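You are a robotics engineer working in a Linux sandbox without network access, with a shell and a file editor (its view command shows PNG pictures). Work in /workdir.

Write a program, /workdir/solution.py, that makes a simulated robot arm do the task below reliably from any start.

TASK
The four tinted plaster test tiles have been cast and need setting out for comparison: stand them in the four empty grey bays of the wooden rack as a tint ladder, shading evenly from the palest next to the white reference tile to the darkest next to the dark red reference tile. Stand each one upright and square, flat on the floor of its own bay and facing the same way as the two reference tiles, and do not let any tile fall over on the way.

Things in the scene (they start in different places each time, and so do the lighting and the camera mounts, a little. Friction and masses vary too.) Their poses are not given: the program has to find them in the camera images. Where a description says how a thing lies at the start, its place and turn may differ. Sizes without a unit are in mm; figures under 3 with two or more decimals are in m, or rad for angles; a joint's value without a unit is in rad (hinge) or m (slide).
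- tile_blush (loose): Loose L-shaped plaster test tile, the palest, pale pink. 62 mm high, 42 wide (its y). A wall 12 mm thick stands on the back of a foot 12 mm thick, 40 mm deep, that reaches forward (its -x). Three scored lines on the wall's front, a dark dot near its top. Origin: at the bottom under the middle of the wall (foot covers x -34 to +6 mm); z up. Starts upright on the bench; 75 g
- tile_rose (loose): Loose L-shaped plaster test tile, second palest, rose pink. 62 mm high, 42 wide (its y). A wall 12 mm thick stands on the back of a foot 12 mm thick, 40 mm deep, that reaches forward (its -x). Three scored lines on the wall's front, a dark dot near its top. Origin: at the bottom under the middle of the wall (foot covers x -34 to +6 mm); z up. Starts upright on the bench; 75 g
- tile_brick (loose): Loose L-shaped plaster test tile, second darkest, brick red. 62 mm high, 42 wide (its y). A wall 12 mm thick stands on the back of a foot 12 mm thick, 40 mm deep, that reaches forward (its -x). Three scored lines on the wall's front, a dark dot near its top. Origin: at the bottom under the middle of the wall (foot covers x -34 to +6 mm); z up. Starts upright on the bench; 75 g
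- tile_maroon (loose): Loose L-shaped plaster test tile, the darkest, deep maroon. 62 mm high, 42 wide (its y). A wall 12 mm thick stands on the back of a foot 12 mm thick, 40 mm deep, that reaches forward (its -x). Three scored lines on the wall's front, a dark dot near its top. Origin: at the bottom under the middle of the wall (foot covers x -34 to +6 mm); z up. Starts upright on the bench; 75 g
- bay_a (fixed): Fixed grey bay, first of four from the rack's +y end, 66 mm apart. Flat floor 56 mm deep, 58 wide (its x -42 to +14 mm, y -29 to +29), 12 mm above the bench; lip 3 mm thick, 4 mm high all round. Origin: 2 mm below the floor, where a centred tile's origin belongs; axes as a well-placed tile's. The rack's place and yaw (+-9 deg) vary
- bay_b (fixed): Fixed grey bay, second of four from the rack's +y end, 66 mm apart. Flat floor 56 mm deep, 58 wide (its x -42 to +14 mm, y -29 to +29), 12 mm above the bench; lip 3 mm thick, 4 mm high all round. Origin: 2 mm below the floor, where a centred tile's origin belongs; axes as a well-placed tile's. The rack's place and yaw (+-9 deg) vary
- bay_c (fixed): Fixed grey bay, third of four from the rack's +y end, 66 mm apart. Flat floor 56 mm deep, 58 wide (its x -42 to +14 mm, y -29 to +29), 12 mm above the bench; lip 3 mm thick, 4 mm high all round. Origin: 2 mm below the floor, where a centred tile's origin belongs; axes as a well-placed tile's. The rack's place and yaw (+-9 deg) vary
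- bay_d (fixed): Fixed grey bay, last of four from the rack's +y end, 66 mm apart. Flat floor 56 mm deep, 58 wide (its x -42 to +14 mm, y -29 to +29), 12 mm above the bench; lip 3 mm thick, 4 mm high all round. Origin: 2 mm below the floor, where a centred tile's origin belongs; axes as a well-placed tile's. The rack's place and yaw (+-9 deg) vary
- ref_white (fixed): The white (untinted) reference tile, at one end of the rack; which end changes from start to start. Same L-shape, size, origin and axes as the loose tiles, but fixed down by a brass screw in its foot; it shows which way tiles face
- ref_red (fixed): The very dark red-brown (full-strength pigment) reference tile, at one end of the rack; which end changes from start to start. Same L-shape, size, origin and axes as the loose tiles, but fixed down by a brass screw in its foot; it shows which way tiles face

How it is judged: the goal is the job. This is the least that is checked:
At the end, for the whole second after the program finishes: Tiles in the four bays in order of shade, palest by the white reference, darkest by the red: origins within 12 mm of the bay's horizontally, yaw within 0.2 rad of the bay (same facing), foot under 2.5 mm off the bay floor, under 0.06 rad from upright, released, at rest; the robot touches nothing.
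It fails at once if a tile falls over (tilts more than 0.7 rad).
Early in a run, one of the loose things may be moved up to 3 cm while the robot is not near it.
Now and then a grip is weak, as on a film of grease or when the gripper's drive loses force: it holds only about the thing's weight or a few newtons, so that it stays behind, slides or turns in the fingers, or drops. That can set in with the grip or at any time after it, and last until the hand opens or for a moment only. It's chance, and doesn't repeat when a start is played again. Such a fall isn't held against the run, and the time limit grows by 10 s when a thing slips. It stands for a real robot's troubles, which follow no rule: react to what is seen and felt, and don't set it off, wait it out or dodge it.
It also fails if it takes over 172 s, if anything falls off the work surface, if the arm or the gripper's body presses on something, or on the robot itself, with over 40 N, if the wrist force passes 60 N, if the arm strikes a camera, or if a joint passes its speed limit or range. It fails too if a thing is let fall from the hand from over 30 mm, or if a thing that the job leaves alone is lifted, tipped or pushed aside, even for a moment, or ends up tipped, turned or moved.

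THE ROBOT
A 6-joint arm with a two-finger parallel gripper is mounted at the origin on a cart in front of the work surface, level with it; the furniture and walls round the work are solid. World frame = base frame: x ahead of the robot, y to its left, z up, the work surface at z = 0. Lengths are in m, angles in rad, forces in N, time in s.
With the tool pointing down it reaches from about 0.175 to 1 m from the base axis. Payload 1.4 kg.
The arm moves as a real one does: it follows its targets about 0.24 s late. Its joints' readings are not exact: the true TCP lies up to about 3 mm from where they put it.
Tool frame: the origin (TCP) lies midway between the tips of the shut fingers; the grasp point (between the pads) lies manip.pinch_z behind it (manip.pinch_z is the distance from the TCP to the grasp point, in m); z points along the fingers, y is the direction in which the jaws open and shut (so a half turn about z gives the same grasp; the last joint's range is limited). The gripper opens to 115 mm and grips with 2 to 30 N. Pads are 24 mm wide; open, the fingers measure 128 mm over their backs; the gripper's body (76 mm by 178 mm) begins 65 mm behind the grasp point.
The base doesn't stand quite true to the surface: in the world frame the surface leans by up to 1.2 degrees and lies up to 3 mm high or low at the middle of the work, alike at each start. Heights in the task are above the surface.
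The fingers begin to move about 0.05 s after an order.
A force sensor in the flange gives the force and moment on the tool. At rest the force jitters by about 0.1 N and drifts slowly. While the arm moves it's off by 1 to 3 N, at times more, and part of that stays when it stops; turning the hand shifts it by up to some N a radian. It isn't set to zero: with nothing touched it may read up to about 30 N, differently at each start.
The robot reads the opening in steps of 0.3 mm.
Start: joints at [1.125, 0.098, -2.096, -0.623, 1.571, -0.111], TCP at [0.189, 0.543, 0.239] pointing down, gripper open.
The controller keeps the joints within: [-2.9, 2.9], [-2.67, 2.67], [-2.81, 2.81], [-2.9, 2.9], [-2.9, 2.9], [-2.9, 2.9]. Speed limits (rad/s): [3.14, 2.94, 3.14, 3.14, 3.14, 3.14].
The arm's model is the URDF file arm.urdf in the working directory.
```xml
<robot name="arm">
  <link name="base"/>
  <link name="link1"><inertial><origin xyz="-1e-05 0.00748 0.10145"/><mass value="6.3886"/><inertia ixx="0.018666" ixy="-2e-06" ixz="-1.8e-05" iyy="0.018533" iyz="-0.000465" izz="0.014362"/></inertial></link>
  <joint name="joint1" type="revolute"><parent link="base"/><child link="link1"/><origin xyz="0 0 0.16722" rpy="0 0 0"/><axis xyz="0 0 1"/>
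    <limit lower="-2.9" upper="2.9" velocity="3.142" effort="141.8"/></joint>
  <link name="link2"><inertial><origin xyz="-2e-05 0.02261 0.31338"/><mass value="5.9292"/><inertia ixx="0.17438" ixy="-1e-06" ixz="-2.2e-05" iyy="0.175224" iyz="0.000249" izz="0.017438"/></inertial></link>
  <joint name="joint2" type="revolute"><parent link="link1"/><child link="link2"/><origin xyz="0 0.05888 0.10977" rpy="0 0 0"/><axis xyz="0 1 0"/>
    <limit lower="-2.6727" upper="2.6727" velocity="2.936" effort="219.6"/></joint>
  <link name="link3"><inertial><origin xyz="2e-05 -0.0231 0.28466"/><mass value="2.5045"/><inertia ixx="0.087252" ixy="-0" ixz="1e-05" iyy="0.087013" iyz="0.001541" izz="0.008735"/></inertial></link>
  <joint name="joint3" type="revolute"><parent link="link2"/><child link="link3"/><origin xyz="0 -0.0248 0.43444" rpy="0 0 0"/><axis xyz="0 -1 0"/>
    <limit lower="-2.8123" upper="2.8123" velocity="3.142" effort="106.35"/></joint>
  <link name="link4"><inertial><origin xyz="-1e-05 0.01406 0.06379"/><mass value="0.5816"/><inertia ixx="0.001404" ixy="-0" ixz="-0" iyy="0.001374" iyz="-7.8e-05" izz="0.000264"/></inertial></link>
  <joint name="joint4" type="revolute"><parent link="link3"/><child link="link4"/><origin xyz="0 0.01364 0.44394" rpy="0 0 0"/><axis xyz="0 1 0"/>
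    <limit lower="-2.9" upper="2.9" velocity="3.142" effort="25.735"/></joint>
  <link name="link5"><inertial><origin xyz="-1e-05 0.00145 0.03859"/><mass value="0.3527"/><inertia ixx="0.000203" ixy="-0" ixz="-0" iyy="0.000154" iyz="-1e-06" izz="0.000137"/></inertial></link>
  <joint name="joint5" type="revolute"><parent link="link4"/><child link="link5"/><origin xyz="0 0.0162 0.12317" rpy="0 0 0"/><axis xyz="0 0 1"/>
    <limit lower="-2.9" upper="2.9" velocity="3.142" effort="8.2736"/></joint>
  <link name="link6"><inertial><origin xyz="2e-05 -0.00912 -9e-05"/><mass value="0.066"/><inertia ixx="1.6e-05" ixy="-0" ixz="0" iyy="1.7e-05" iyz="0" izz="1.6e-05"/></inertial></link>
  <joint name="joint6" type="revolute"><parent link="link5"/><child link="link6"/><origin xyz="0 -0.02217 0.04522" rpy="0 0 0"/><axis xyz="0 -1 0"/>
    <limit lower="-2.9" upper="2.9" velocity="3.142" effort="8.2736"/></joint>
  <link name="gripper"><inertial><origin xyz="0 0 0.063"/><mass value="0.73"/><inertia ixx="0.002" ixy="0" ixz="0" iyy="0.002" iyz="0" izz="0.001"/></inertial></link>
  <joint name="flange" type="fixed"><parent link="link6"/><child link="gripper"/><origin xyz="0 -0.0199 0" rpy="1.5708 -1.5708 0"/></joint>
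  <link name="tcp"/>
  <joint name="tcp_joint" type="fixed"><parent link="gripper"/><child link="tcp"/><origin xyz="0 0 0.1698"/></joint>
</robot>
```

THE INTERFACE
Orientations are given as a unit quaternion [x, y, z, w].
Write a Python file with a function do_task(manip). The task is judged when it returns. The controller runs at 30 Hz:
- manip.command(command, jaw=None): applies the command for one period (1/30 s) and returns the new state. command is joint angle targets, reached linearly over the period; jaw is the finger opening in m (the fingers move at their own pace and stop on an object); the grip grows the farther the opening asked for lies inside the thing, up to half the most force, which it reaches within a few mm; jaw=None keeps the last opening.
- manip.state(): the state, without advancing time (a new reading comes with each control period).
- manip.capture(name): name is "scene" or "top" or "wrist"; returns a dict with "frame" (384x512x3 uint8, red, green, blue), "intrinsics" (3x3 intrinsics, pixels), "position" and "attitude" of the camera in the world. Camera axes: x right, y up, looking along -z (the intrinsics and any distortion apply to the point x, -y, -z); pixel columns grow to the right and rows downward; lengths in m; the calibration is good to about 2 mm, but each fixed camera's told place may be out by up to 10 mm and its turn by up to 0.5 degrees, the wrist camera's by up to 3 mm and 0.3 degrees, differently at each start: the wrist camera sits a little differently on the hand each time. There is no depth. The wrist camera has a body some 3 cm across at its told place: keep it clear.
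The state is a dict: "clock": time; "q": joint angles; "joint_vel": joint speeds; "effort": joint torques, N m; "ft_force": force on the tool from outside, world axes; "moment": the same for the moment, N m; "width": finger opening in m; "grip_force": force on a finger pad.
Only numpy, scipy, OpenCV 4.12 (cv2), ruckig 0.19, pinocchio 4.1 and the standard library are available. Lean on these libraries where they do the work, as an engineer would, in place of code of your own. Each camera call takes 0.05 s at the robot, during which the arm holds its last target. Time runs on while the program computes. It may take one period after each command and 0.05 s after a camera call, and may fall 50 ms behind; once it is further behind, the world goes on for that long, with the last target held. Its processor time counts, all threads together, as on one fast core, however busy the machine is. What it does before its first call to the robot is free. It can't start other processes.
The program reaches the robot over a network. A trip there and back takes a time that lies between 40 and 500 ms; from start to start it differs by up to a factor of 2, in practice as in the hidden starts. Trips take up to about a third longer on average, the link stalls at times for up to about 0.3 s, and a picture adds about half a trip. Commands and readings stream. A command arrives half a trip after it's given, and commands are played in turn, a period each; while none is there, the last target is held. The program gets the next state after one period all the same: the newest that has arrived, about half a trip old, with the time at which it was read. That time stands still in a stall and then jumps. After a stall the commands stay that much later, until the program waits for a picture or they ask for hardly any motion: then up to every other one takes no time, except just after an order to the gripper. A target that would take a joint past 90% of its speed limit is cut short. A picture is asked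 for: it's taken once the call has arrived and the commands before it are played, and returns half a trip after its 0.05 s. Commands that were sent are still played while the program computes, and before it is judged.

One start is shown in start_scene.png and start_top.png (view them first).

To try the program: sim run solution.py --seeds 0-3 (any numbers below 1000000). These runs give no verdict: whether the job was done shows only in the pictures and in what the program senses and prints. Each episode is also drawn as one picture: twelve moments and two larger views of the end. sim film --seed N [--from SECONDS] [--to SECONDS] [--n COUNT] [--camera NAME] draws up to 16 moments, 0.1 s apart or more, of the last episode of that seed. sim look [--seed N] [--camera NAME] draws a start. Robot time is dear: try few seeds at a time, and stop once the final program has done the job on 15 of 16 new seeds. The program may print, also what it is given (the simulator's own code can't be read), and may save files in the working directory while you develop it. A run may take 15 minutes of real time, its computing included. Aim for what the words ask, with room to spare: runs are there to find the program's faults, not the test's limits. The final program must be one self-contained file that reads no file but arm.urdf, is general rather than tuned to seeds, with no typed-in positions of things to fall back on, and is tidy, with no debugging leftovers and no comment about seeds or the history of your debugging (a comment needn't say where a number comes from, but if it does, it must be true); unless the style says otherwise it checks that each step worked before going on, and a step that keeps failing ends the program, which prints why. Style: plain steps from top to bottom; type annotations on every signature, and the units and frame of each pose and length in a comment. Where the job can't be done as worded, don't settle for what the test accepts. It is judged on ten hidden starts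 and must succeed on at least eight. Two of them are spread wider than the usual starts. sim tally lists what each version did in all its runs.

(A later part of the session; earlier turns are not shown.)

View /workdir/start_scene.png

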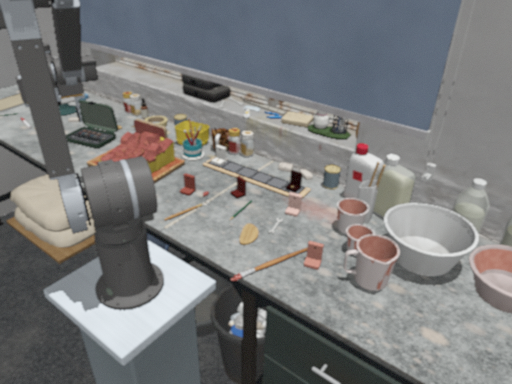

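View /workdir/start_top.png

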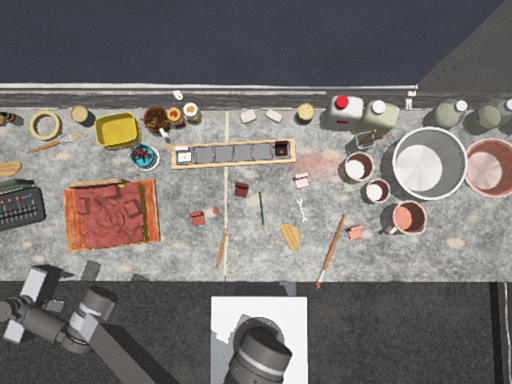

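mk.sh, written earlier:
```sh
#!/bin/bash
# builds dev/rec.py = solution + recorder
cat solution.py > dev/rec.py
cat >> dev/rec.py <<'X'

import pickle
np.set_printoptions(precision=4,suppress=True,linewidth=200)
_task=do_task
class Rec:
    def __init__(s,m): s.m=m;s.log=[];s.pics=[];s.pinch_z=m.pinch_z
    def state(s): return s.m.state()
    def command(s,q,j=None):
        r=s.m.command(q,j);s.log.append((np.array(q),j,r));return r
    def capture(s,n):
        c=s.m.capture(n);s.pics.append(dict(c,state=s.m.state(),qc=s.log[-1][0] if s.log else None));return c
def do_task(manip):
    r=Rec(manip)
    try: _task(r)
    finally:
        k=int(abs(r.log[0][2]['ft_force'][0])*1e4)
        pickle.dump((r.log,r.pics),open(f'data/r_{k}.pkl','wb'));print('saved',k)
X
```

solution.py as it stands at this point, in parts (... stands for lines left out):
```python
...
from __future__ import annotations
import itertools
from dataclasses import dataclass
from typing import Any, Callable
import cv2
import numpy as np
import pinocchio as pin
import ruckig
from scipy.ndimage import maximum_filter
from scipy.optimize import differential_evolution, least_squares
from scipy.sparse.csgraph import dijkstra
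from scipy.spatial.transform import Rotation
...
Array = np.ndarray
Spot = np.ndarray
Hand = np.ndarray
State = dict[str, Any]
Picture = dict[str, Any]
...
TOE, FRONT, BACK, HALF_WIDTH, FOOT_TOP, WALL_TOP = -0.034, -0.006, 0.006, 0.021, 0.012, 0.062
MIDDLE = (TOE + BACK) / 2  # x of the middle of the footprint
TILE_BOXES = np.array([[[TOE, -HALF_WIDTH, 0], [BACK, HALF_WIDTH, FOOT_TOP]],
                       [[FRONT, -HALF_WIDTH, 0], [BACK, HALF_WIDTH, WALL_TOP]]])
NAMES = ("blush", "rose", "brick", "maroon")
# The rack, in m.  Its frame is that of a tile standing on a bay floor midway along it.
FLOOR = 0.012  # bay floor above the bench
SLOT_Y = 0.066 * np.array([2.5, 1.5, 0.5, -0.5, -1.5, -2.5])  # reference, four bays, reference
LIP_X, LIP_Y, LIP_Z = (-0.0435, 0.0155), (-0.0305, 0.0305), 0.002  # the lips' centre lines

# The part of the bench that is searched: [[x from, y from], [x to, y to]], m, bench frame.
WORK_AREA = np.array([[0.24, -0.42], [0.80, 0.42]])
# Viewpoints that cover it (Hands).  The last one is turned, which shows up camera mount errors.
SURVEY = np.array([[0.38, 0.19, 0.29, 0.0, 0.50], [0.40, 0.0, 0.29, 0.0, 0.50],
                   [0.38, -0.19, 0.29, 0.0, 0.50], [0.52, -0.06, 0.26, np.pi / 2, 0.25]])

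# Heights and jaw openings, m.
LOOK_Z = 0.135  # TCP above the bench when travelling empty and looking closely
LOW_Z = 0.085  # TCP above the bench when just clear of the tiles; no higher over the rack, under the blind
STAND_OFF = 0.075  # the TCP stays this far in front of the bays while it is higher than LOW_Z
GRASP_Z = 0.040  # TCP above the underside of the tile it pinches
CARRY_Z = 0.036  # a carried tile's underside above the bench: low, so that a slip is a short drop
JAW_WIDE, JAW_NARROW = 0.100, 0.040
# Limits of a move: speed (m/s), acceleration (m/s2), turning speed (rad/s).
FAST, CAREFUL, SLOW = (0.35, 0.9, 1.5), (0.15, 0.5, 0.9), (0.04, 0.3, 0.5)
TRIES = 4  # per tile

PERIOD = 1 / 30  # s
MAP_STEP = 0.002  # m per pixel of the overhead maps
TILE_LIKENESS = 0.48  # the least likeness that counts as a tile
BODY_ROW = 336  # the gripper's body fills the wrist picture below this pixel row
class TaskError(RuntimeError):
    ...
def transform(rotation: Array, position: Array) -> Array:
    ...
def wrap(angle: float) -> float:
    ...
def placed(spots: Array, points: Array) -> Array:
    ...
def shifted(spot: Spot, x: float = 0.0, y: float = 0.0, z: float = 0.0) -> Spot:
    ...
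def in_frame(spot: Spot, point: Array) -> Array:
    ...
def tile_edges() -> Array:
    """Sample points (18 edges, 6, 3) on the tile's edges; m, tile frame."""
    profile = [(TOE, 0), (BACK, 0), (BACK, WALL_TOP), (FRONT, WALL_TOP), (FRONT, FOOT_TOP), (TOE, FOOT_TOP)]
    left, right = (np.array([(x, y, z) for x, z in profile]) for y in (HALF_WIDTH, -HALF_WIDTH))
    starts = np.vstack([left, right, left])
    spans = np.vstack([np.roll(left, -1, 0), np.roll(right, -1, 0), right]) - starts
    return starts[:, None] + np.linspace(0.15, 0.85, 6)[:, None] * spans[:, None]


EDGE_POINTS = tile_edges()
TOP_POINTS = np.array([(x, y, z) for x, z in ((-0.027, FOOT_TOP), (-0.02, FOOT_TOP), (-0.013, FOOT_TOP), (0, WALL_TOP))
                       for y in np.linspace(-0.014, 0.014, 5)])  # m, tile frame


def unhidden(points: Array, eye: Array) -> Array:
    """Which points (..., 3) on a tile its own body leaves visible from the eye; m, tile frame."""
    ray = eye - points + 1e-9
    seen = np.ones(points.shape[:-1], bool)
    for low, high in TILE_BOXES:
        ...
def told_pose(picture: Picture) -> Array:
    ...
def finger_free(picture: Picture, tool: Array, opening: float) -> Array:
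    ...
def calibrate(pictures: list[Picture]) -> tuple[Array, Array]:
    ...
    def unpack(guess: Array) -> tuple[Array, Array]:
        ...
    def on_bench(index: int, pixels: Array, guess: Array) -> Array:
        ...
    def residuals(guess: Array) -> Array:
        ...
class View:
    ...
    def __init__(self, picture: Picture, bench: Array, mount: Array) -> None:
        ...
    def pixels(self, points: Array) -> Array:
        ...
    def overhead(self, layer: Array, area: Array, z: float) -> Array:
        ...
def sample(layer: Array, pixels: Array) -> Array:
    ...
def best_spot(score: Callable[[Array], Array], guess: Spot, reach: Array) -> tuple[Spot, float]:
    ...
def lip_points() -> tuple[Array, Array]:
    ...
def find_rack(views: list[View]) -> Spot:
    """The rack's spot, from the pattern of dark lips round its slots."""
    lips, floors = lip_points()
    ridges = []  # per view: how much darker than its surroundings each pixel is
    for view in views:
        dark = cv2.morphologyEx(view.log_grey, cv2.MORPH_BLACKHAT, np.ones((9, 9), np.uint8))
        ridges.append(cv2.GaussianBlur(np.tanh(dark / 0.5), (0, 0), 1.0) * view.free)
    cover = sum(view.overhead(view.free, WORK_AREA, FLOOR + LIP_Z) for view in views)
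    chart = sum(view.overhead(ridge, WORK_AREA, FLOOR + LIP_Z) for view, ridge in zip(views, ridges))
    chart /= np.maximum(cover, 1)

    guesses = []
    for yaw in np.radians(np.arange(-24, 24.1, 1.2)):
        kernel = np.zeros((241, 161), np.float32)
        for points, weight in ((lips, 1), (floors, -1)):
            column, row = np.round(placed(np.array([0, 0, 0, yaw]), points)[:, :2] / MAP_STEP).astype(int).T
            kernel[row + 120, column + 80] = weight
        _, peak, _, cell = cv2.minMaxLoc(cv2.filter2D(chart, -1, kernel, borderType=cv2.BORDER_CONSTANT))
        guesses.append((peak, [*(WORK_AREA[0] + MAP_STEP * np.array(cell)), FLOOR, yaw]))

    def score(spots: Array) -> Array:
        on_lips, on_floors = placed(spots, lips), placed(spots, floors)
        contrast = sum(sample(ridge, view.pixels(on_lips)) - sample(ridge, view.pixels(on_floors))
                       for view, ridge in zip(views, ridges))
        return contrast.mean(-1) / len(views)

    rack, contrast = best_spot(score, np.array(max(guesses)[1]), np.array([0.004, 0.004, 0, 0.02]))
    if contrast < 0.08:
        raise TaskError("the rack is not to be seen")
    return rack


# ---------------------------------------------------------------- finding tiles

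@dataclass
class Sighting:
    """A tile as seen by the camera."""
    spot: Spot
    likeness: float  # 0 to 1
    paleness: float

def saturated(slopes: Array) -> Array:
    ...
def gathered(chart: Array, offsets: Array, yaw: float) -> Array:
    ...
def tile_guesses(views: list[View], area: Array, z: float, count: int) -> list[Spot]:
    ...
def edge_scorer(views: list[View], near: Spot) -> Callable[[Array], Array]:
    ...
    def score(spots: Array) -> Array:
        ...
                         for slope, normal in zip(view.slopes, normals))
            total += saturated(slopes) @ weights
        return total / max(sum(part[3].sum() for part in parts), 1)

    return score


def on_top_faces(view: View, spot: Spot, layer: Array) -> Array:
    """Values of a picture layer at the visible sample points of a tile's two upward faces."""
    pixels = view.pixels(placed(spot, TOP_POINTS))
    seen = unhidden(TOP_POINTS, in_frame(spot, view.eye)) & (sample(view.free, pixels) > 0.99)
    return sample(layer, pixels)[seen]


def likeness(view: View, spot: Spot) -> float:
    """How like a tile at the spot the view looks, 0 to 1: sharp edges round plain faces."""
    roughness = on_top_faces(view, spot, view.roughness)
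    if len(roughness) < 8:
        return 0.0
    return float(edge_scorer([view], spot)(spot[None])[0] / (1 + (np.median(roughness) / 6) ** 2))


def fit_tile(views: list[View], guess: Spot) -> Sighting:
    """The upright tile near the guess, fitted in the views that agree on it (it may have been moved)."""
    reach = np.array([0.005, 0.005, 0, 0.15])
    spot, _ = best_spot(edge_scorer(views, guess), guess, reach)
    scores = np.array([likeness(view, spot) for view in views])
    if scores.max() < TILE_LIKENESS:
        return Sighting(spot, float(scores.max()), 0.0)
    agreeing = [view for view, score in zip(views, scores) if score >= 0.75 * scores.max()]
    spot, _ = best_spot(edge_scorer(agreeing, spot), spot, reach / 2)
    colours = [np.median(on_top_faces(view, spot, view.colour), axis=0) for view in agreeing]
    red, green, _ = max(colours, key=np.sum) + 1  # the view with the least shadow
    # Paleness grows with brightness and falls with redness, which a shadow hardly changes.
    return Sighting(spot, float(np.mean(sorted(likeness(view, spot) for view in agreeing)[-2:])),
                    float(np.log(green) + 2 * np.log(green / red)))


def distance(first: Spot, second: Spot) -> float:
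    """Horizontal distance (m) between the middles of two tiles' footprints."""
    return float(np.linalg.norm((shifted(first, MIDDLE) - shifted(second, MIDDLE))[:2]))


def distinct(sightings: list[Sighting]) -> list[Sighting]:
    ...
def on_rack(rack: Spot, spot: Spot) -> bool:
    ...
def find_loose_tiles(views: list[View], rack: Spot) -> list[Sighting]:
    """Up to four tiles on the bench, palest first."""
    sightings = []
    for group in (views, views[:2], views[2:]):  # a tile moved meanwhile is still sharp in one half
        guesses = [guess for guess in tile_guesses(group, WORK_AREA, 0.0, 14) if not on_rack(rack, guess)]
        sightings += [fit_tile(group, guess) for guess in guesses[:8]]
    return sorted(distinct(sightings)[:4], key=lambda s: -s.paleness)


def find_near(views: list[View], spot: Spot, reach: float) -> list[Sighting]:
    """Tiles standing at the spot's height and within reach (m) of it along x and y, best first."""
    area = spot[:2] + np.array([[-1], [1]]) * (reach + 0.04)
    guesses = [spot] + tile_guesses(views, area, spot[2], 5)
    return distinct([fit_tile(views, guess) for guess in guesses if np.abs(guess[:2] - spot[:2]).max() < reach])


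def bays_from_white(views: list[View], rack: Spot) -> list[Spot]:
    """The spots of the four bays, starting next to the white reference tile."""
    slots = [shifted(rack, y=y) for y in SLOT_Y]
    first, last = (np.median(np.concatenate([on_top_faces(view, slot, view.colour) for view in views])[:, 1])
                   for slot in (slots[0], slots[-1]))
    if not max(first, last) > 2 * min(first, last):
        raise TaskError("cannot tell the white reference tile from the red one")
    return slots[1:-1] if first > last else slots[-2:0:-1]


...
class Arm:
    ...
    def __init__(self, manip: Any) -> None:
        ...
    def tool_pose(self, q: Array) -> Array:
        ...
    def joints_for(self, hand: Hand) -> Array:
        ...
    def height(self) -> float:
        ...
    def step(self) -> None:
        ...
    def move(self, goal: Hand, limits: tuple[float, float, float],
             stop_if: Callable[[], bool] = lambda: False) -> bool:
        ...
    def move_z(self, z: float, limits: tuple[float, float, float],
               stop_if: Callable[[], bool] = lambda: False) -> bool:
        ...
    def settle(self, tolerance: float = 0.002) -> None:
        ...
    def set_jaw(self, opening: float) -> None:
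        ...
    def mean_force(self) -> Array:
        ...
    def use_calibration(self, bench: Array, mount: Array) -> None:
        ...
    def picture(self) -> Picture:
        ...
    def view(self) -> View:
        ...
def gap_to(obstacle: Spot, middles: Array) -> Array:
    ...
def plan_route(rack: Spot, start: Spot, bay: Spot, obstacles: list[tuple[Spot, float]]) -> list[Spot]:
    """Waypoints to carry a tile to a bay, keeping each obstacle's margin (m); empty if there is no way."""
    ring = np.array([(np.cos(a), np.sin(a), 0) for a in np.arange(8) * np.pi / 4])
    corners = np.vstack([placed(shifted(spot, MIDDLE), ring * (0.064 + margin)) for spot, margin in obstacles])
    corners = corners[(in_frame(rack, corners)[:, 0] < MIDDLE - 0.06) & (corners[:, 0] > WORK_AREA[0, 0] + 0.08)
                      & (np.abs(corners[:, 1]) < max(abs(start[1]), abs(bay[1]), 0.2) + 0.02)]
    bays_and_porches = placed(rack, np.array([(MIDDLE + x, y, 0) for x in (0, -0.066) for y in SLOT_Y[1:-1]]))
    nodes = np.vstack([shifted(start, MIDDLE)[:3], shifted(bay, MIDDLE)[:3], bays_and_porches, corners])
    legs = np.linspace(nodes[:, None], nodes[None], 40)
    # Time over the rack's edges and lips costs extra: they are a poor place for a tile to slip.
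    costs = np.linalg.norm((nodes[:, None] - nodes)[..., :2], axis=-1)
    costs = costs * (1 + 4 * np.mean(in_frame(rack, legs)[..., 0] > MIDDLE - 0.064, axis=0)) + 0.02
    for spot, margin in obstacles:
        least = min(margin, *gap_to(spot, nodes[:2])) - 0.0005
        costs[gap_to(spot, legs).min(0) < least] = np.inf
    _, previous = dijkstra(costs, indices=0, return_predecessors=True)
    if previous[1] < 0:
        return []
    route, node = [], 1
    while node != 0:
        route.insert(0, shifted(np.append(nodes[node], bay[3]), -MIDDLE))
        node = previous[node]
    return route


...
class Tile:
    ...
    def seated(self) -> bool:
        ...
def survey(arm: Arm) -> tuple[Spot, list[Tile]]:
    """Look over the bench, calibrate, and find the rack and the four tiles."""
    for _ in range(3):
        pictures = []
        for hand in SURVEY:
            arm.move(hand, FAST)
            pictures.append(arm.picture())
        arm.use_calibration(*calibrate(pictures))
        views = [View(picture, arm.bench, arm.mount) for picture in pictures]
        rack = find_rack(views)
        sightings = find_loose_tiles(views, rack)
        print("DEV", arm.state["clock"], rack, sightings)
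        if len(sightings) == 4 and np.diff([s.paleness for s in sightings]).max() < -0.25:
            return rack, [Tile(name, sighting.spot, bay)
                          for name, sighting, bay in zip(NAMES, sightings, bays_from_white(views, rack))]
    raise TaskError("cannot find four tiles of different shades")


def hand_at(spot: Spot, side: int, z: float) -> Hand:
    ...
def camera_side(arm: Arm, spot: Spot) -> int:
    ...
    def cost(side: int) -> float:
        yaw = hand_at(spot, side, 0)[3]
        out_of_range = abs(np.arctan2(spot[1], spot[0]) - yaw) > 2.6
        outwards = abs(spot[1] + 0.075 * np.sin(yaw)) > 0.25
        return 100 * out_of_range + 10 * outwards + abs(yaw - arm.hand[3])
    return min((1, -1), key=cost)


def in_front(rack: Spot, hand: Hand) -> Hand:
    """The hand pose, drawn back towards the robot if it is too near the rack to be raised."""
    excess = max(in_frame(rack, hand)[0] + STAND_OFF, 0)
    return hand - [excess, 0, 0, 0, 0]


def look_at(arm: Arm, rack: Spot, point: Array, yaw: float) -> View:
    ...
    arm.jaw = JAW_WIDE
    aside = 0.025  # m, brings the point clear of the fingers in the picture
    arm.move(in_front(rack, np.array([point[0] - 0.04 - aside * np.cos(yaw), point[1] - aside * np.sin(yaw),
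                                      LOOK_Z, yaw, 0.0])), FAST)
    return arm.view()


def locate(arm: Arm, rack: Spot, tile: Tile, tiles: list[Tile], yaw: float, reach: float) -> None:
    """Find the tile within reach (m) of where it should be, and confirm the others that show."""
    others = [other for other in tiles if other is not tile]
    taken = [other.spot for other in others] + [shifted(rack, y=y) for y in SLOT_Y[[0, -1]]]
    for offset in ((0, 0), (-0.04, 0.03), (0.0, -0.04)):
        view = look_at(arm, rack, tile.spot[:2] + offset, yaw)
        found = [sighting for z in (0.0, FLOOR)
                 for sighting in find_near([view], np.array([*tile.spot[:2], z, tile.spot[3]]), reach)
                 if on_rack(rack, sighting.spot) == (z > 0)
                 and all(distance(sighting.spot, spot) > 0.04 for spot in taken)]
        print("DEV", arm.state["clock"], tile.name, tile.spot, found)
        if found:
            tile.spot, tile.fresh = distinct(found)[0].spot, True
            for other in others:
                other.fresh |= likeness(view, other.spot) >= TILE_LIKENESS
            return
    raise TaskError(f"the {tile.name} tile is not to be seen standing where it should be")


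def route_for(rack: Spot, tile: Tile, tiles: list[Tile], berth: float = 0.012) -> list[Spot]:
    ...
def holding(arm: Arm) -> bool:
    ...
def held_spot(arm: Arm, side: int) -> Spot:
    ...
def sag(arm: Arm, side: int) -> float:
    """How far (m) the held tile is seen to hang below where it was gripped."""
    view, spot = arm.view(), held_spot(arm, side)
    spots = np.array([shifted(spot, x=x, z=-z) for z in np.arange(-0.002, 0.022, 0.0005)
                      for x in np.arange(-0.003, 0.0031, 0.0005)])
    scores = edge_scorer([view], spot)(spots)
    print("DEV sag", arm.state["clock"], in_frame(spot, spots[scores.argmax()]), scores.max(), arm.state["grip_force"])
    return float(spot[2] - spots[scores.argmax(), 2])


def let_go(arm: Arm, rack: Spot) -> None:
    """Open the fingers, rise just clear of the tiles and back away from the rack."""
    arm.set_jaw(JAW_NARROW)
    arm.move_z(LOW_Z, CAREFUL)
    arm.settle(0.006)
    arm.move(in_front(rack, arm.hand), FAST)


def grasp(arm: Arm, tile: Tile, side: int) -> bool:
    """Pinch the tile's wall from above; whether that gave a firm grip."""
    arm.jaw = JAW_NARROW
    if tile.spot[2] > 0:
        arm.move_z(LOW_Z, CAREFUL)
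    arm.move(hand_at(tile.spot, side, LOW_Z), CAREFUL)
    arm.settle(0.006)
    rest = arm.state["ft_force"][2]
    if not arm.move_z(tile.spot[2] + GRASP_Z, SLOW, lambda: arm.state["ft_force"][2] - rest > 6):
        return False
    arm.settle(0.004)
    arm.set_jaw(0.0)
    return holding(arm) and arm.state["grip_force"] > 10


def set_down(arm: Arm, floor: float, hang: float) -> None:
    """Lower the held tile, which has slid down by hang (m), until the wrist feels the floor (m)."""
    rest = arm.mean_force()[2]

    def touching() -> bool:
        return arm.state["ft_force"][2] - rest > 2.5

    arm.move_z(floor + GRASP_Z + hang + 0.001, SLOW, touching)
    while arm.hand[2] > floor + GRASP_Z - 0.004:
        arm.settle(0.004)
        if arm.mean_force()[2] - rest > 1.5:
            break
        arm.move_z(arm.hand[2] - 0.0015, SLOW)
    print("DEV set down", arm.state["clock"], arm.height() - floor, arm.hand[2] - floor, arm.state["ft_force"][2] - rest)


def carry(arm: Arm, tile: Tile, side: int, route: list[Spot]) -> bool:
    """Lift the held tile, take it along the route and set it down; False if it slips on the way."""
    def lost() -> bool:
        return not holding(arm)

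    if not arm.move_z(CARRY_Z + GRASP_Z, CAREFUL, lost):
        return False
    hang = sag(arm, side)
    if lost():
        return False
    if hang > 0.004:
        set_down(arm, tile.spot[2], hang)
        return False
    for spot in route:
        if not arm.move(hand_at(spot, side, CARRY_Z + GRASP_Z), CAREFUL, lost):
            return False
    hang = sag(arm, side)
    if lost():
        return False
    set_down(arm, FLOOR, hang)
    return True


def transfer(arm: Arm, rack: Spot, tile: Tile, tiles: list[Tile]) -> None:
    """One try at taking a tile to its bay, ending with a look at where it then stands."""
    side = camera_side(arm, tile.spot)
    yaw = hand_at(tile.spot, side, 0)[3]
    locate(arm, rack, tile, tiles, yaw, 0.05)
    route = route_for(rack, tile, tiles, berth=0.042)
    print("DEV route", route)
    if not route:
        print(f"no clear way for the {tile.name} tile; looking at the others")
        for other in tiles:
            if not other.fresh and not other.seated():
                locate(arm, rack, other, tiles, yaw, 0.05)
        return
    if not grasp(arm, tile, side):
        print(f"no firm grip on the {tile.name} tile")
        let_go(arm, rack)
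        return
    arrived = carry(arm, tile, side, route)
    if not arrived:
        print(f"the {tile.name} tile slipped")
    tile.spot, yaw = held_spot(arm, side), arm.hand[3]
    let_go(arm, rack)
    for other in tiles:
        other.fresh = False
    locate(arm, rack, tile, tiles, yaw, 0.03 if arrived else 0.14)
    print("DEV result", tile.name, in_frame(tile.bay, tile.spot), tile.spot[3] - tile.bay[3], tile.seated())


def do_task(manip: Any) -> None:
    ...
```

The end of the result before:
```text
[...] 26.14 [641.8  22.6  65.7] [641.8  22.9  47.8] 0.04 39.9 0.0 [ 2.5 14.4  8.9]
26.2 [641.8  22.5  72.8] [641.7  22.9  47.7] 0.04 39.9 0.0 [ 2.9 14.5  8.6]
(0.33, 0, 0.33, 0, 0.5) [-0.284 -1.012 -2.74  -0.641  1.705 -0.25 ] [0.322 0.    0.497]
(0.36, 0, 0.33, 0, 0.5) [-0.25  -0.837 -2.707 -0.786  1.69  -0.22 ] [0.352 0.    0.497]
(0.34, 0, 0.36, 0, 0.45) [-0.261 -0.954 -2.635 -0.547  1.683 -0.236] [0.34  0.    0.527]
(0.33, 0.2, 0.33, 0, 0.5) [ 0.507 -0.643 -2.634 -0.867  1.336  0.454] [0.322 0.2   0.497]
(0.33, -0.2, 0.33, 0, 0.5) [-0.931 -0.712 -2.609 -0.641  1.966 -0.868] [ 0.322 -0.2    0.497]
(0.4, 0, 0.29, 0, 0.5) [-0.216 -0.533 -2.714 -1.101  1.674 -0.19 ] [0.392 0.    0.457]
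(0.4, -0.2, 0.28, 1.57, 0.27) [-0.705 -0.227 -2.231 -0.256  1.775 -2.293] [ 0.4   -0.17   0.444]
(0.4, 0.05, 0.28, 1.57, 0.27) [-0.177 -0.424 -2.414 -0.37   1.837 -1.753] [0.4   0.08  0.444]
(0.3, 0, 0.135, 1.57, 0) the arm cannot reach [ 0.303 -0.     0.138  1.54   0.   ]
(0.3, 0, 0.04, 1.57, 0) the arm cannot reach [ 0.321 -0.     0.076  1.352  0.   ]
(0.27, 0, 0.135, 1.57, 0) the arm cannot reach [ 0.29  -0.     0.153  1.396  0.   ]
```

```bash
cd /workdir; python3 - <<'E'
s=open('solution.py').read()
def rep(a,b,n=1):
    global s
    assert s.count(a)>=1,a
    s=s.replace(a,b)
def between(a,b,new):
    global s
    i=s.index(a);j=s.index(b,i);s=s[:i]+new+s[j:]
between("# Viewpoints that cover","# Heights and jaw",'''# Viewpoints (Hands) that cover it twice.  Turning the hand between them shows up camera mount errors.
SURVEY = np.array([[0.35, 0.20, 0.31, 0.0, 0.50], [0.36, 0.0, 0.32, 0.0, 0.50], [0.35, -0.20, 0.31, 0.0, 0.50],
                   [0.39, -0.20, 0.28, np.pi / 2, 0.27], [0.39, 0.10, 0.28, np.pi / 2, 0.27]])

# The room the hand has, m, bench frame.  A blind hangs over the back of the bench, and the gripper's
# body only fits under it with the TCP low.
LOW_Z = 0.085  # TCP height that clears both the tiles' tops and the blind
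HIGH_X = 0.62  # the TCP goes higher than LOW_Z only in front of this x
NEAREST_X = 0.34  # nearer the base than this the elbow runs out of range

''')
between("LOW_Z = 0.085  # TCP above the bench when just","GRASP_Z =","")
rep("FAST, CAREFUL, SLOW = (0.35, 0.9, 1.5), (0.15, 0.5, 0.9), (0.04, 0.3, 0.5)","FAST, CAREFUL, SLOW, CREEP = (0.35, 0.9, 1.3), (0.15, 0.5, 0.9), (0.04, 0.3, 0.5), (0.004, 0.2, 0.5)")
rep('''for y in np.linspace(-0.014, 0.014, 5)])  # m, tile frame
''','''for y in np.linspace(-0.014, 0.014, 5)])  # m, tile frame
FRONT_POINTS = np.array([(FRONT, y, z) for y in (-0.013, -0.008, 0.008, 0.013) for z in (0.024, 0.032, 0.04, 0.048)])
''')
rep('''    paleness: float
''','''    paleness: float  # green over red, about 0.3 for the darkest tile and 0.8 for the palest
''')
between("def on_top_faces","def likeness",'''def on_tile(view: View, spot: Spot, points: Array, layer: Array) -> Array:
    """Values of a picture layer at those points on a tile (m, tile frame) that are visible."""
    pixels = view.pixels(placed(spot, points))
    seen = unhidden(points, in_frame(spot, view.eye)) & (sample(view.free, pixels) > 0.99)
    return sample(layer, pixels)[seen]


''')
rep("on_top_faces(view, spot, view.roughness)","on_tile(view, spot, TOP_POINTS, view.roughness)")
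rep("on_top_faces(view, slot, view.colour)","on_tile(view, slot, TOP_POINTS, view.colour)")
between("def fit_tile","def distance",'''def paleness(views: list[View], spot: Spot) -> float:
    """The tile's lowest ratio of green to red: shadow leaves the ratio alone, and glare only raises it."""
    ratios = [1.0]
    for view, points in itertools.product(views, (TOP_POINTS, FRONT_POINTS)):
        colours = on_tile(view, spot, points, view.colour)
        if len(colours) >= 8:
            red, green, _ = np.median(colours, axis=0)
            ratios.append((green + 5) / (red + 5))  # the offset keeps noise from ruling on dark faces
    return float(min(ratios))


def fit_tile(views: list[View], guess: Spot) -> Sighting:
    """The upright tile near the guess, fitted in the views that agree on it (it may have been moved)."""
    reach = np.array([0.005, 0.005, 0, 0.15])
    spot, _ = best_spot(edge_scorer(views, guess), guess, reach)
    scores = np.array([likeness(view, spot) for view in views])
    if scores.max() < 0.9 * TILE_LIKENESS:
        return Sighting(spot, float(scores.max()), 1.0)
    agreeing = [view for view, score in zip(views, scores) if score >= 0.75 * scores.max()]
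    spot, _ = best_spot(edge_scorer(agreeing, spot), spot, reach / 2)
    return Sighting(spot, float(np.mean(sorted(likeness(view, spot) for view in agreeing)[-2:])),
                    paleness(agreeing, spot))


''')
between("    for group in (views, views[:2]","def find_near",'''    for group in (views, views[:3], views[3:]):  # a tile moved meanwhile is still sharp in one round
        guesses = [guess for guess in tile_guesses(group, WORK_AREA, 0.0, 16) if not on_rack(rack, guess)]
        sightings += [fit_tile(group, guess) for guess in guesses[:10]]
    tiles = distinct(sightings)[:4]
    for tile in tiles:
        tile.paleness = min(s.paleness for s in sightings
                            if s.likeness >= 0.75 * tile.likeness and distance(s.spot, tile.spot) < 0.035)
    return sorted(tiles, key=lambda tile: -tile.paleness)


''')
rep('''    corners = corners[(in_frame(rack, corners)[:, 0] < MIDDLE - 0.06) & (corners[:, 0] > WORK_AREA[0, 0] + 0.08)
''','''    corners = corners[(corners[:, 0] > NEAREST_X) & (corners[:, 0] < max(start[0], bay[0]) - 0.03)
''')
rep('''    costs = costs * (1 + 4 * np.mean(in_frame(rack, legs)[..., 0] > MIDDLE - 0.064, axis=0)) + 0.02
''','''    over_rack = np.all(np.abs(in_frame(shifted(rack, MIDDLE), legs)[..., :2]) < (0.064, 0.23), axis=-1)
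    costs = costs * (1 + 6 * over_rack.mean(0)) + 0.01
''')
rep('''    for _ in range(3):
        pictures = []
        for hand in SURVEY:
            arm.move(hand, FAST)''','''    arm.jaw = 0.004  # nearly shut fingers hide the least
    for attempt in range(3):
        pictures = []
        for hand in SURVEY + attempt * np.array([0.04, 0, 0, 0, -0.06]):
            arm.move(hand, FAST)''')
rep("< -0.25:","< -0.05:")
between("def in_front","def locate",'''def look_at(arm: Arm, point: Array, yaw: float) -> View:
    """A close view of a bench-frame point (m) from a little in front of it, with the hand at this yaw."""
    aside = 0.025 * np.array([np.cos(yaw), np.sin(yaw)])  # m, brings the point clear of the fingers
    x, y = point[:2] - aside - [0.04, 0]
    arm.jaw = JAW_WIDE
    arm.move(np.array([np.clip(x, NEAREST_X, HIGH_X), y, LOOK_Z, yaw, 0.0]), FAST)
    return arm.view()


''')
rep("look_at(arm, rack, tile","look_at(arm, tile")
rep("def let_go(arm: Arm, rack: Spot)","def let_go(arm: Arm)");rep("let_go(arm, rack)","let_go(arm)")
rep("and back away from the rack.","and back out from under the blind.")
rep("    arm.move(in_front(rack, arm.hand), FAST)","    arm.move(np.append(min(arm.hand[0], HIGH_X), arm.hand[1:]), FAST)")
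rep("    if tile.spot[2] > 0:\n","    if tile.spot[0] > HIGH_X:\n")
between("    arm.move_z(floor + GRASP_Z + hang","def carry",'''    if arm.move_z(floor + GRASP_Z + hang + 0.002, SLOW, touching):
        arm.move_z(floor + GRASP_Z - 0.005, CREEP, touching)
    print("DEV set down", arm.state["clock"], arm.height() - floor, arm.hand[2] - floor, arm.state["ft_force"][2] - rest)
    arm.move_z(arm.height(), SLOW)  # takes the load off before the fingers open
    arm.mean_force()


''')
rep("return float(spot[2] - spots[scores.argmax(), 2])","return max(float(spot[2] - spots[scores.argmax(), 2]), 0.0)")
rep("if hang > 0.004","if hang > 0.005")
open('solution.py','w').write(s)
E
cat > dev/run.sh <<'E'
#!/bin/bash
dev/mk.sh; sim run dev/rec.py --seeds $1 | sed 's/array//g; s/Sighting//g; s/likeness=\(....\)[0-9]*/L\1/g; s/paleness=\(....\)[0-9]*/P\1/g; s/\(\.[0-9]\{4\}\)[0-9]*/\1/g; s/spot=//g; s/  */ /g' | tee -a dev/all.log > dev/last.log
E
chmod +x dev/run.sh; dev/run.sh 13-18; grep -v "DEV route\|DEV sag\|drawn" dev/last.log
```

```text
seed 13: ran (43.35 s, 8.03 s of it while the program computed)
 peaks (forces smoothed over 0.04 s; joint_speed as a share of its limit): {'wrist_N': 0.89, 'joint_speed': 0.54}
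 printed:
 DEV 12.0333 [ 0.5417 0.0669 0.012 -0.0767] [(([ 0.4426, -0.1942, 0. , -0.1192]), L0.64, P0.82), (([0.4219, 0.1753, 0. , 0.5937]), L0.64, P0.64), (([ 0.4956, -0.285 , 0. , -0.1585]), L0.66, P0.51), (([ 0.4253, 0.2403, 0. , -0.2202]), L0.67, P0.47)]
 DEV 26.775 [ 0.5415 0.067 0.012 -0.0748] [(([ 0.4427, -0.194 , 0. , -0.1159]), L0.65, P0.82), (([0.4214, 0.1753, 0. , 0.5909]), L0.66, P0.65), (([ 0.4958, -0.2844, 0. , -0.1452]), L0.65, P0.52), (([ 0.4265, 0.2406, 0. , -0.1984]), L0.67, P0.49)]
 DEV 40.3917 [ 0.5415 0.0671 0.012 -0.0755] [(([ 0.4424, -0.1942, 0. , -0.1446]), L0.66, P0.84), (([0.4208, 0.1756, 0. , 0.6249]), L0.68, P0.64), (([ 0.4958, -0.2842, 0. , -0.144 ]), L0.68, P0.52), (([ 0.4263, 0.2407, 0. , -0.1886]), L0.64, P0.50)]
 stopped: cannot find four tiles of different shades
 saved 24351
seed 14: ran (101.37 s, 7.32 s of it while the program computed)
 peaks (forces smoothed over 0.04 s; joint_speed as a share of its limit): {'wrist_N': 11.43, 'joint_speed': 0.54}
 printed:
 DEV 12.1917 [0.6161 0.0573 0.012 0.1018] [(([0.4305, 0.1058, 0. , 0.7199]), L0.66, P0.79), (([ 0.4812, -0.1796, 0. , 0.2599]), L0.74, P0.64), (([ 0.4831, -0.0677, 0. , -0.5342]), L0.74, P0.53), (([ 0.4921, 0.1894, 0. , -0.0236]), L0.70, P0.5)]
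 DEV 26.9083 [0.6159 0.0577 0.012 0.1024] [(([0.4304, 0.1057, 0. , 0.6937]), L0.59, P0.78), (([ 0.4813, -0.1795, 0. , 0.2419]), L0.70, P0.67), (([ 0.4832, -0.0671, 0. , -0.5108]), L0.70, P0.55), (([ 0.492 , 0.1901, 0. , -0.0195]), L0.67, P0.36)]
 DEV 32.8 maroon [ 0.492 0.1901 0. -0.0195] [(([ 0.4908, 0.1901, 0. , -0.016 ]), L0.69, P0.53)]
 DEV set down 44.1417 0.0426 0.0405 6.7335
 DEV 48.175 maroon [ 0.626 -0.0408 0.0147 0.1024] [(([ 0.627 , -0.0412, 0.012 , 0.0944]), L0.69, P0.52)]
 DEV result maroon [ 0.0009 -0.0005 0. ] -0.0079 True
 DEV 50.2167 brick [ 0.4832 -0.0671 0. -0.5108] [(([ 0.4824, -0.0668, 0. , -0.5527]), L0.75, P0.54)]
 DEV set down 60.6 0.0398 0.0377 6.8535
 DEV 64.3167 brick [0.6193 0.0249 0.0119 0.1024] [(([0.6205, 0.0244, 0.012 , 0.0908]), L0.74, P0.54)]
 DEV result brick [ 0.0012 -0.0006 0. ] -0.0116 True
 DEV 68.4833 rose [ 0.4813 -0.1795 0. 0.2419] [(([ 0.481 , -0.1788, 0. , 0.2565]), L0.59, P0.68)]
 DEV set down 79.725 0.0402 0.0381 7.0766
 DEV 83.5333 rose [0.6125 0.0905 0.0122 0.1024] [(([0.6146, 0.0905, 0.012 , 0.107 ]), L0.60, P0.66)]
 DEV result rose [ 0.002 -0.0003 0. ] 0.0046 True
 DEV 85.7833 blush [0.4304 0.1057 0. 0.6937] [(([0.4302, 0.1058, 0. , 0.7398]), L0.58, P0.81)]
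 DEV set down 96.075 0.0397 0.0376 6.2554
 DEV 99.7583 blush [0.6058 0.1562 0.0117 0.1024] [(([0.6077, 0.1569, 0.012 , 0.1076]), L0.52, P0.80)]
 DEV result blush [0.002 0.0005 0. ] 0.0052 True
 all four tiles stand in their bays
 saved 56459
seed 15: ran (112.12 s, 9.27 s of it while the program computed)
 peaks (forces smoothed over 0.04 s; joint_speed as a share of its limit): {'wrist_N': 11.89, 'joint_speed': 0.54}
 printed:
 DEV 12.575 [ 0.6243 -0.0024 0.012 -0.1428] [(([ 0.5195, 0.1727, 0. , -0.1764]), L0.66, P0.85), (([ 0.4729, -0.0273, 0. , 0.0745]), L0.70, P0.70), (([ 0.4965, -0.1889, 0. , 0.3115]), L0.76, P0.55), (([0.3998, 0.2415, 0. , 0.1708]), L0.72, P0.53)]
 DEV 26.2333 [ 0.6241 -0.0021 0.012 -0.1418] [(([ 0.5189, 0.173 , 0. , -0.1831]), L0.65, P0.81), (([ 0.4731, -0.0267, 0. , 0.0971]), L0.71, P0.70), (([ 0.497 , -0.1891, 0. , 0.3092]), L0.76, P0.57), (([0.4002, 0.2414, 0. , 0.1543]), L0.69, P0.53)]
 DEV 40.9917 [ 0.6239 -0.0019 0.012 -0.141 ] [(([ 0.5188, 0.1732, 0. , -0.1783]), L0.67, P0.82), (([ 0.4731, -0.0266, 0. , 0.1038]), L0.70, P0.71), (([ 0.4972, -0.1891, 0. , 0.2773]), L0.75, P0.59), (([0.4001, 0.242 , 0. , 0.1859]), L0.68, P0.52)]
 DEV 45.0167 brick [ 0.4972 -0.1891 0. 0.2773] [(([ 0.4964, -0.1886, 0. , 0.3145]), L0.69, P0.60)]
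 DEV set down 55.2083 0.0427 0.0403 4.5161
 DEV 58.8833 brick [ 0.6193 -0.0345 0.0147 -0.141 ] [(([ 0.6209, -0.0344, 0.012 , -0.1191]), L0.69, P0.58)]
 DEV result brick [0.0016 0.0004 0. ] 0.0218 True
 DEV 61.125 blush [ 0.5188 0.1732 0. -0.1783] [(([ 0.5179, 0.1732, 0. , -0.1476]), L0.65, P0.81)]
 DEV set down 70.6917 0.0433 0.0410 7.2348
 DEV 74.8333 blush [ 0.6378 0.0961 0.0153 -0.141 ] [(([ 0.6394, 0.096 , 0.012 , -0.1242]), L0.61, P0.81)]
 DEV result blush [0.0016 0. 0. ] 0.0167 True
 DEV 76.9167 rose [ 0.4731 -0.0266 0. 0.1038] [(([ 0.4731, -0.0266, 0. , 0.1314]), L0.67, P0.68)]
 DEV set down 87.1167 0.0396 0.0374 7.6693
 DEV 91.0583 rose [ 0.6285 0.0308 0.0117 -0.141 ] [(([ 0.63 , 0.0311, 0.012 , -0.1197]), L0.67, P0.68)]
 DEV result rose [0.0015 0.0005 0. ] 0.0212 True
 DEV 95.0 maroon [0.4001 0.242 0. 0.1859] [(([0.3995, 0.2409, 0. , 0.1619]), L0.73, P0.56)]
 DEV set down 106.8917 0.0388 0.0367 6.1924
 DEV 110.5667 maroon [ 0.61 -0.0999 0.0108 -0.141 ] [(([ 0.6112, -0.1008, 0.012 , -0.1533]), L0.68, P0.54)]
 DEV result maroon [ 0.0014 -0.0007 0. ] -0.0123 True
 all four tiles stand in their bays
 saved 18200
seed 16: ran (104.35 s, 4.75 s of it while the program computed)
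 peaks (forces smoothed over 0.04 s; joint_speed as a share of its limit): {'wrist_N': 19.07, 'joint_speed': 0.51}
 printed:
 DEV 12.7167 [ 0.6135 -0.0363 0.012 -0.0504] [(([ 0.5151, 0.0257, 0. , -0.2502]), L0.65, P0.81), (([ 0.4338, -0.0512, 0. , 0.0792]), L0.73, P0.67), (([ 0.4885, -0.211 , 0. , -0.3036]), L0.68, P0.55), (([ 0.4758, 0.2088, 0. , -0.0842]), L0.67, P0.42)]
 DEV 16.8417 blush [ 0.5151 0.0257 0. -0.2502] [(([ 0.515 , 0.0266, 0. , -0.2235]), L0.61, P0.81)]
 DEV set down 26.9667 0.0399 0.0372 8.3154
 DEV 30.7833 blush [ 0.6185 0.0626 0.0119 -0.0504] [(([ 0.6204, 0.0624, 0.012 , -0.0428]), L0.59, P0.81)]
 DEV result blush [ 0.0019 -0.0001 0. ] 0.0075 True
 DEV 33.2 brick [ 0.4885 -0.211 0. -0.3036] [(([ 0.4886, -0.2104, 0. , -0.2981]), L0.70, P0.61)]
 DEV set down 44.0083 0.0400 0.0377 6.7533
 DEV 47.925 brick [ 0.6119 -0.0693 0.012 -0.0504] [(([ 0.6135, -0.0694, 0.012 , -0.0399]), L0.64, P0.63)]
 DEV result brick [ 0.0017 -0. 0. ] 0.0104 True
 DEV 52.1 maroon [ 0.4758 0.2088 0. -0.0842] [(([ 0.4748, 0.2087, 0. , -0.0803]), L0.63, P0.54)]
 DEV set down 66.6167 0.0389 0.0368 4.8667
 DEV 70.4833 maroon [ 0.6085 -0.1352 0.011 -0.0504] [(([ 0.6098, -0.1363, 0.012 , -0.062 ]), L0.63, P0.54)]
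 DEV result maroon [ 0.0014 -0.001 0. ] -0.0116 True
 DEV 72.7583 rose [ 0.4338 -0.0512 0. 0.0792] [(([ 0.4339, -0.0519, 0. , 0.0912]), L0.70, P0.65)]
 DEV set down 82.575 0.0400 0.0373 8.2541
 the rose tile slipped
 DEV 86.6917 rose [ 0.4339 -0.0519 0.0001 0.0912] [(([ 0.4358, -0.0522, 0. , 0.0832]), L0.69, P0.66)]
 DEV result rose [-0.1767 -0.0578 -0.012 ] 0.1335 False
 DEV 87.8917 rose [ 0.4358 -0.0522 0. 0.0832] [(([ 0.4358, -0.0521, 0. , 0.0698]), L0.70, P0.66)]
 DEV set down 98.925 0.0396 0.0370 5.7925
 DEV 102.8167 rose [ 0.6152 -0.0034 0.0117 -0.0504] [(([ 0.6164, -0.0034, 0.012 , -0.0761]), L0.68, P0.65)]
 DEV result rose [ 0.0012 -0. 0. ] -0.0257 True
 all four tiles stand in their bays
 saved 50990
seed 17: ran (85.85 s, 4.55 s of it while the program computed)
 peaks (forces smoothed over 0.04 s; joint_speed as a share of its limit): {'wrist_N': 10.12, 'joint_speed': 0.51}
 printed:
 DEV 12.0583 [ 0.6563 -0.0043 0.012 -0.0471] [(([0.5173, 0.0984, 0. , 0.1643]), L0.57, P0.78), (([ 0.5132, 0.2215, 0. , -0.189 ]), L0.69, P0.63), (([ 0.4718, -0.2032, 0. , -0.1771]), L0.76, P0.48), (([ 0.5175, -0.1477, 0. , -0.413 ]), L0.70, P0.34)]
 DEV 16.3417 maroon [ 0.5175 -0.1477 0. -0.413 ] [(([ 0.5183, -0.1462, 0. , -0.3937]), L0.73, P0.42)]
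 DEV set down 26.95 0.0404 0.0385 5.4849
 DEV 30.925 maroon [ 0.6609 0.0946 0.0124 -0.0471] [(([ 0.6624, 0.0946, 0.012 , -0.0347]), L0.68, P0.42)]
 DEV result maroon [0.0015 0.0001 0. ] 0.0123 True
 DEV 32.8083 blush [0.5173 0.0984 0. 0.1643] [(([0.5158, 0.0996, 0. , 0.1689]), L0.64, P0.78)]
 DEV set down 43.4583 0.0389 0.0370 5.4549
 DEV 47.125 blush [ 0.6516 -0.1032 0.0109 -0.0471] [(([ 0.6525, -0.1031, 0.012 , -0.0283]), L0.64, P0.79)]
 DEV result blush [0.0009 0.0002 0. ] 0.0188 True
 DEV 51.225 rose [ 0.5132 0.2215 0. -0.189 ] [(([ 0.5123, 0.2206, 0. , -0.1473]), L0.69, P0.63)]
 DEV set down 62.2167 0.0389 0.0369 6.9253
 DEV 66.1 rose [ 0.6547 -0.0373 0.011 -0.0471] [(([ 0.6561, -0.0374, 0.012 , -0.0432]), L0.69, P0.63)]
 DEV result rose [ 0.0014 -0. 0. ] 0.0038 True
 DEV 69.95 brick [ 0.4718 -0.2032 0. -0.1771] [(([ 0.4722, -0.2021, 0. , -0.1714]), L0.75, P0.51)]
 DEV set down 80.45 0.0401 0.0381 6.2298
 DEV 84.2917 brick [ 0.6578 0.0287 0.0122 -0.0471] [(([ 0.6592, 0.0289, 0.012 , -0.03 ]), L0.72, P0.52)]
 DEV result brick [0.0014 0.0004 0. ] 0.0170 True
 all four tiles stand in their bays
 saved 112723
seed 18: ran (95.77 s, 4.12 s of it while the program computed)
 peaks (forces smoothed over 0.04 s; joint_speed as a share of its limit): {'wrist_N': 12.35, 'joint_speed': 0.39}
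 printed:
 DEV 12.3167 [ 0.6417 0.0405 0.012 -0.1309] [(([ 0.4682, -0.185 , 0. , -0.2116]), L0.73, P0.79), (([ 0.5751, -0.2322, 0. , 0.5452]), L0.71, P0.62), (([ 0.5373, 0.165 , 0. , -0.549 ]), L0.75, P0.47), (([0.5243, 0.0179, 0. , 0.1229]), L0.70, P0.37)]
 DEV 16.2083 rose [ 0.5751 -0.2322 0. 0.5452] [(([ 0.5751, -0.2309, 0. , 0.5051]), L0.65, P0.65)]
 no clear way for the rose tile; looking at the others
 DEV 18.85 brick [ 0.5373 0.165 0. -0.549 ] [(([ 0.5359, 0.1655, 0. , -0.541 ]), L0.79, P0.53)]
 DEV 21.5 rose [ 0.5751 -0.2309 0. 0.5051] [(([ 0.5752, -0.231 , 0. , 0.5017]), L0.65, P0.65)]
 DEV set down 32.8667 0.0406 0.0379 7.0324
 DEV 36.85 rose [ 0.6373 0.0077 0.0126 -0.1309] [(([ 0.6392, 0.0077, 0.012 , -0.114 ]), L0.74, P0.66)]
 DEV result rose [0.0018 0.0002 0. ] 0.0169 True
 DEV 38.7833 maroon [0.5243 0.0179 0. 0.1229] [(([0.5237, 0.0195, 0. , 0.1657]), L0.70, P0.46)]
 DEV set down 48.5083 0.0401 0.0380 4.6709
 DEV 52.5417 maroon [ 0.6546 0.1386 0.0121 -0.1309] [(([ 0.6564, 0.1389, 0.012 , -0.1207]), L0.72, P0.47)]
 DEV result maroon [0.0018 0.0005 0. ] 0.0101 True
 DEV 54.425 brick [ 0.5359 0.1655 0. -0.541 ] [(([ 0.5365, 0.1655, 0. , -0.5282]), L0.79, P0.55)]
 DEV set down 64.3083 0.0398 0.0375 4.6179
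 DEV 68.7083 brick [ 0.646 0.0732 0.0119 -0.1309] [(([ 0.6478, 0.0729, 0.012 , -0.1138]), L0.75, P0.53)]
 DEV result brick [ 0.0019 -0.0001 0. ] 0.0170 True
 DEV 71.0 blush [ 0.4682 -0.185 0. -0.2116] [(([ 0.4685, -0.1844, 0. , -0.196 ]), L0.70, P0.80)]
 the blush tile slipped
 DEV 78.975 blush [ 0.4685 -0.1844 0.036 -0.196 ] [(([ 0.4695, -0.1844, 0. , -0.164 ]), L0.71, P0.80)]
 DEV result blush [-0.1414 -0.1464 -0.012 ] -0.0331 False
 DEV 80.1667 blush [ 0.4695 -0.1844 0. -0.164 ] [(([ 0.4694, -0.1843, 0. , -0.1662]), L0.70, P0.79)]
 DEV set down 90.3417 0.0399 0.0379 5.7623
 DEV 94.2167 blush [ 0.6287 -0.0577 0.012 -0.1309] [(([ 0.6301, -0.058 , 0.012 , -0.1168]), L0.69, P0.80)]
 DEV result blush [ 0.0014 -0.0001 0. ] 0.0141 True
 all four tiles stand in their bays
 saved 48460
6 run
```

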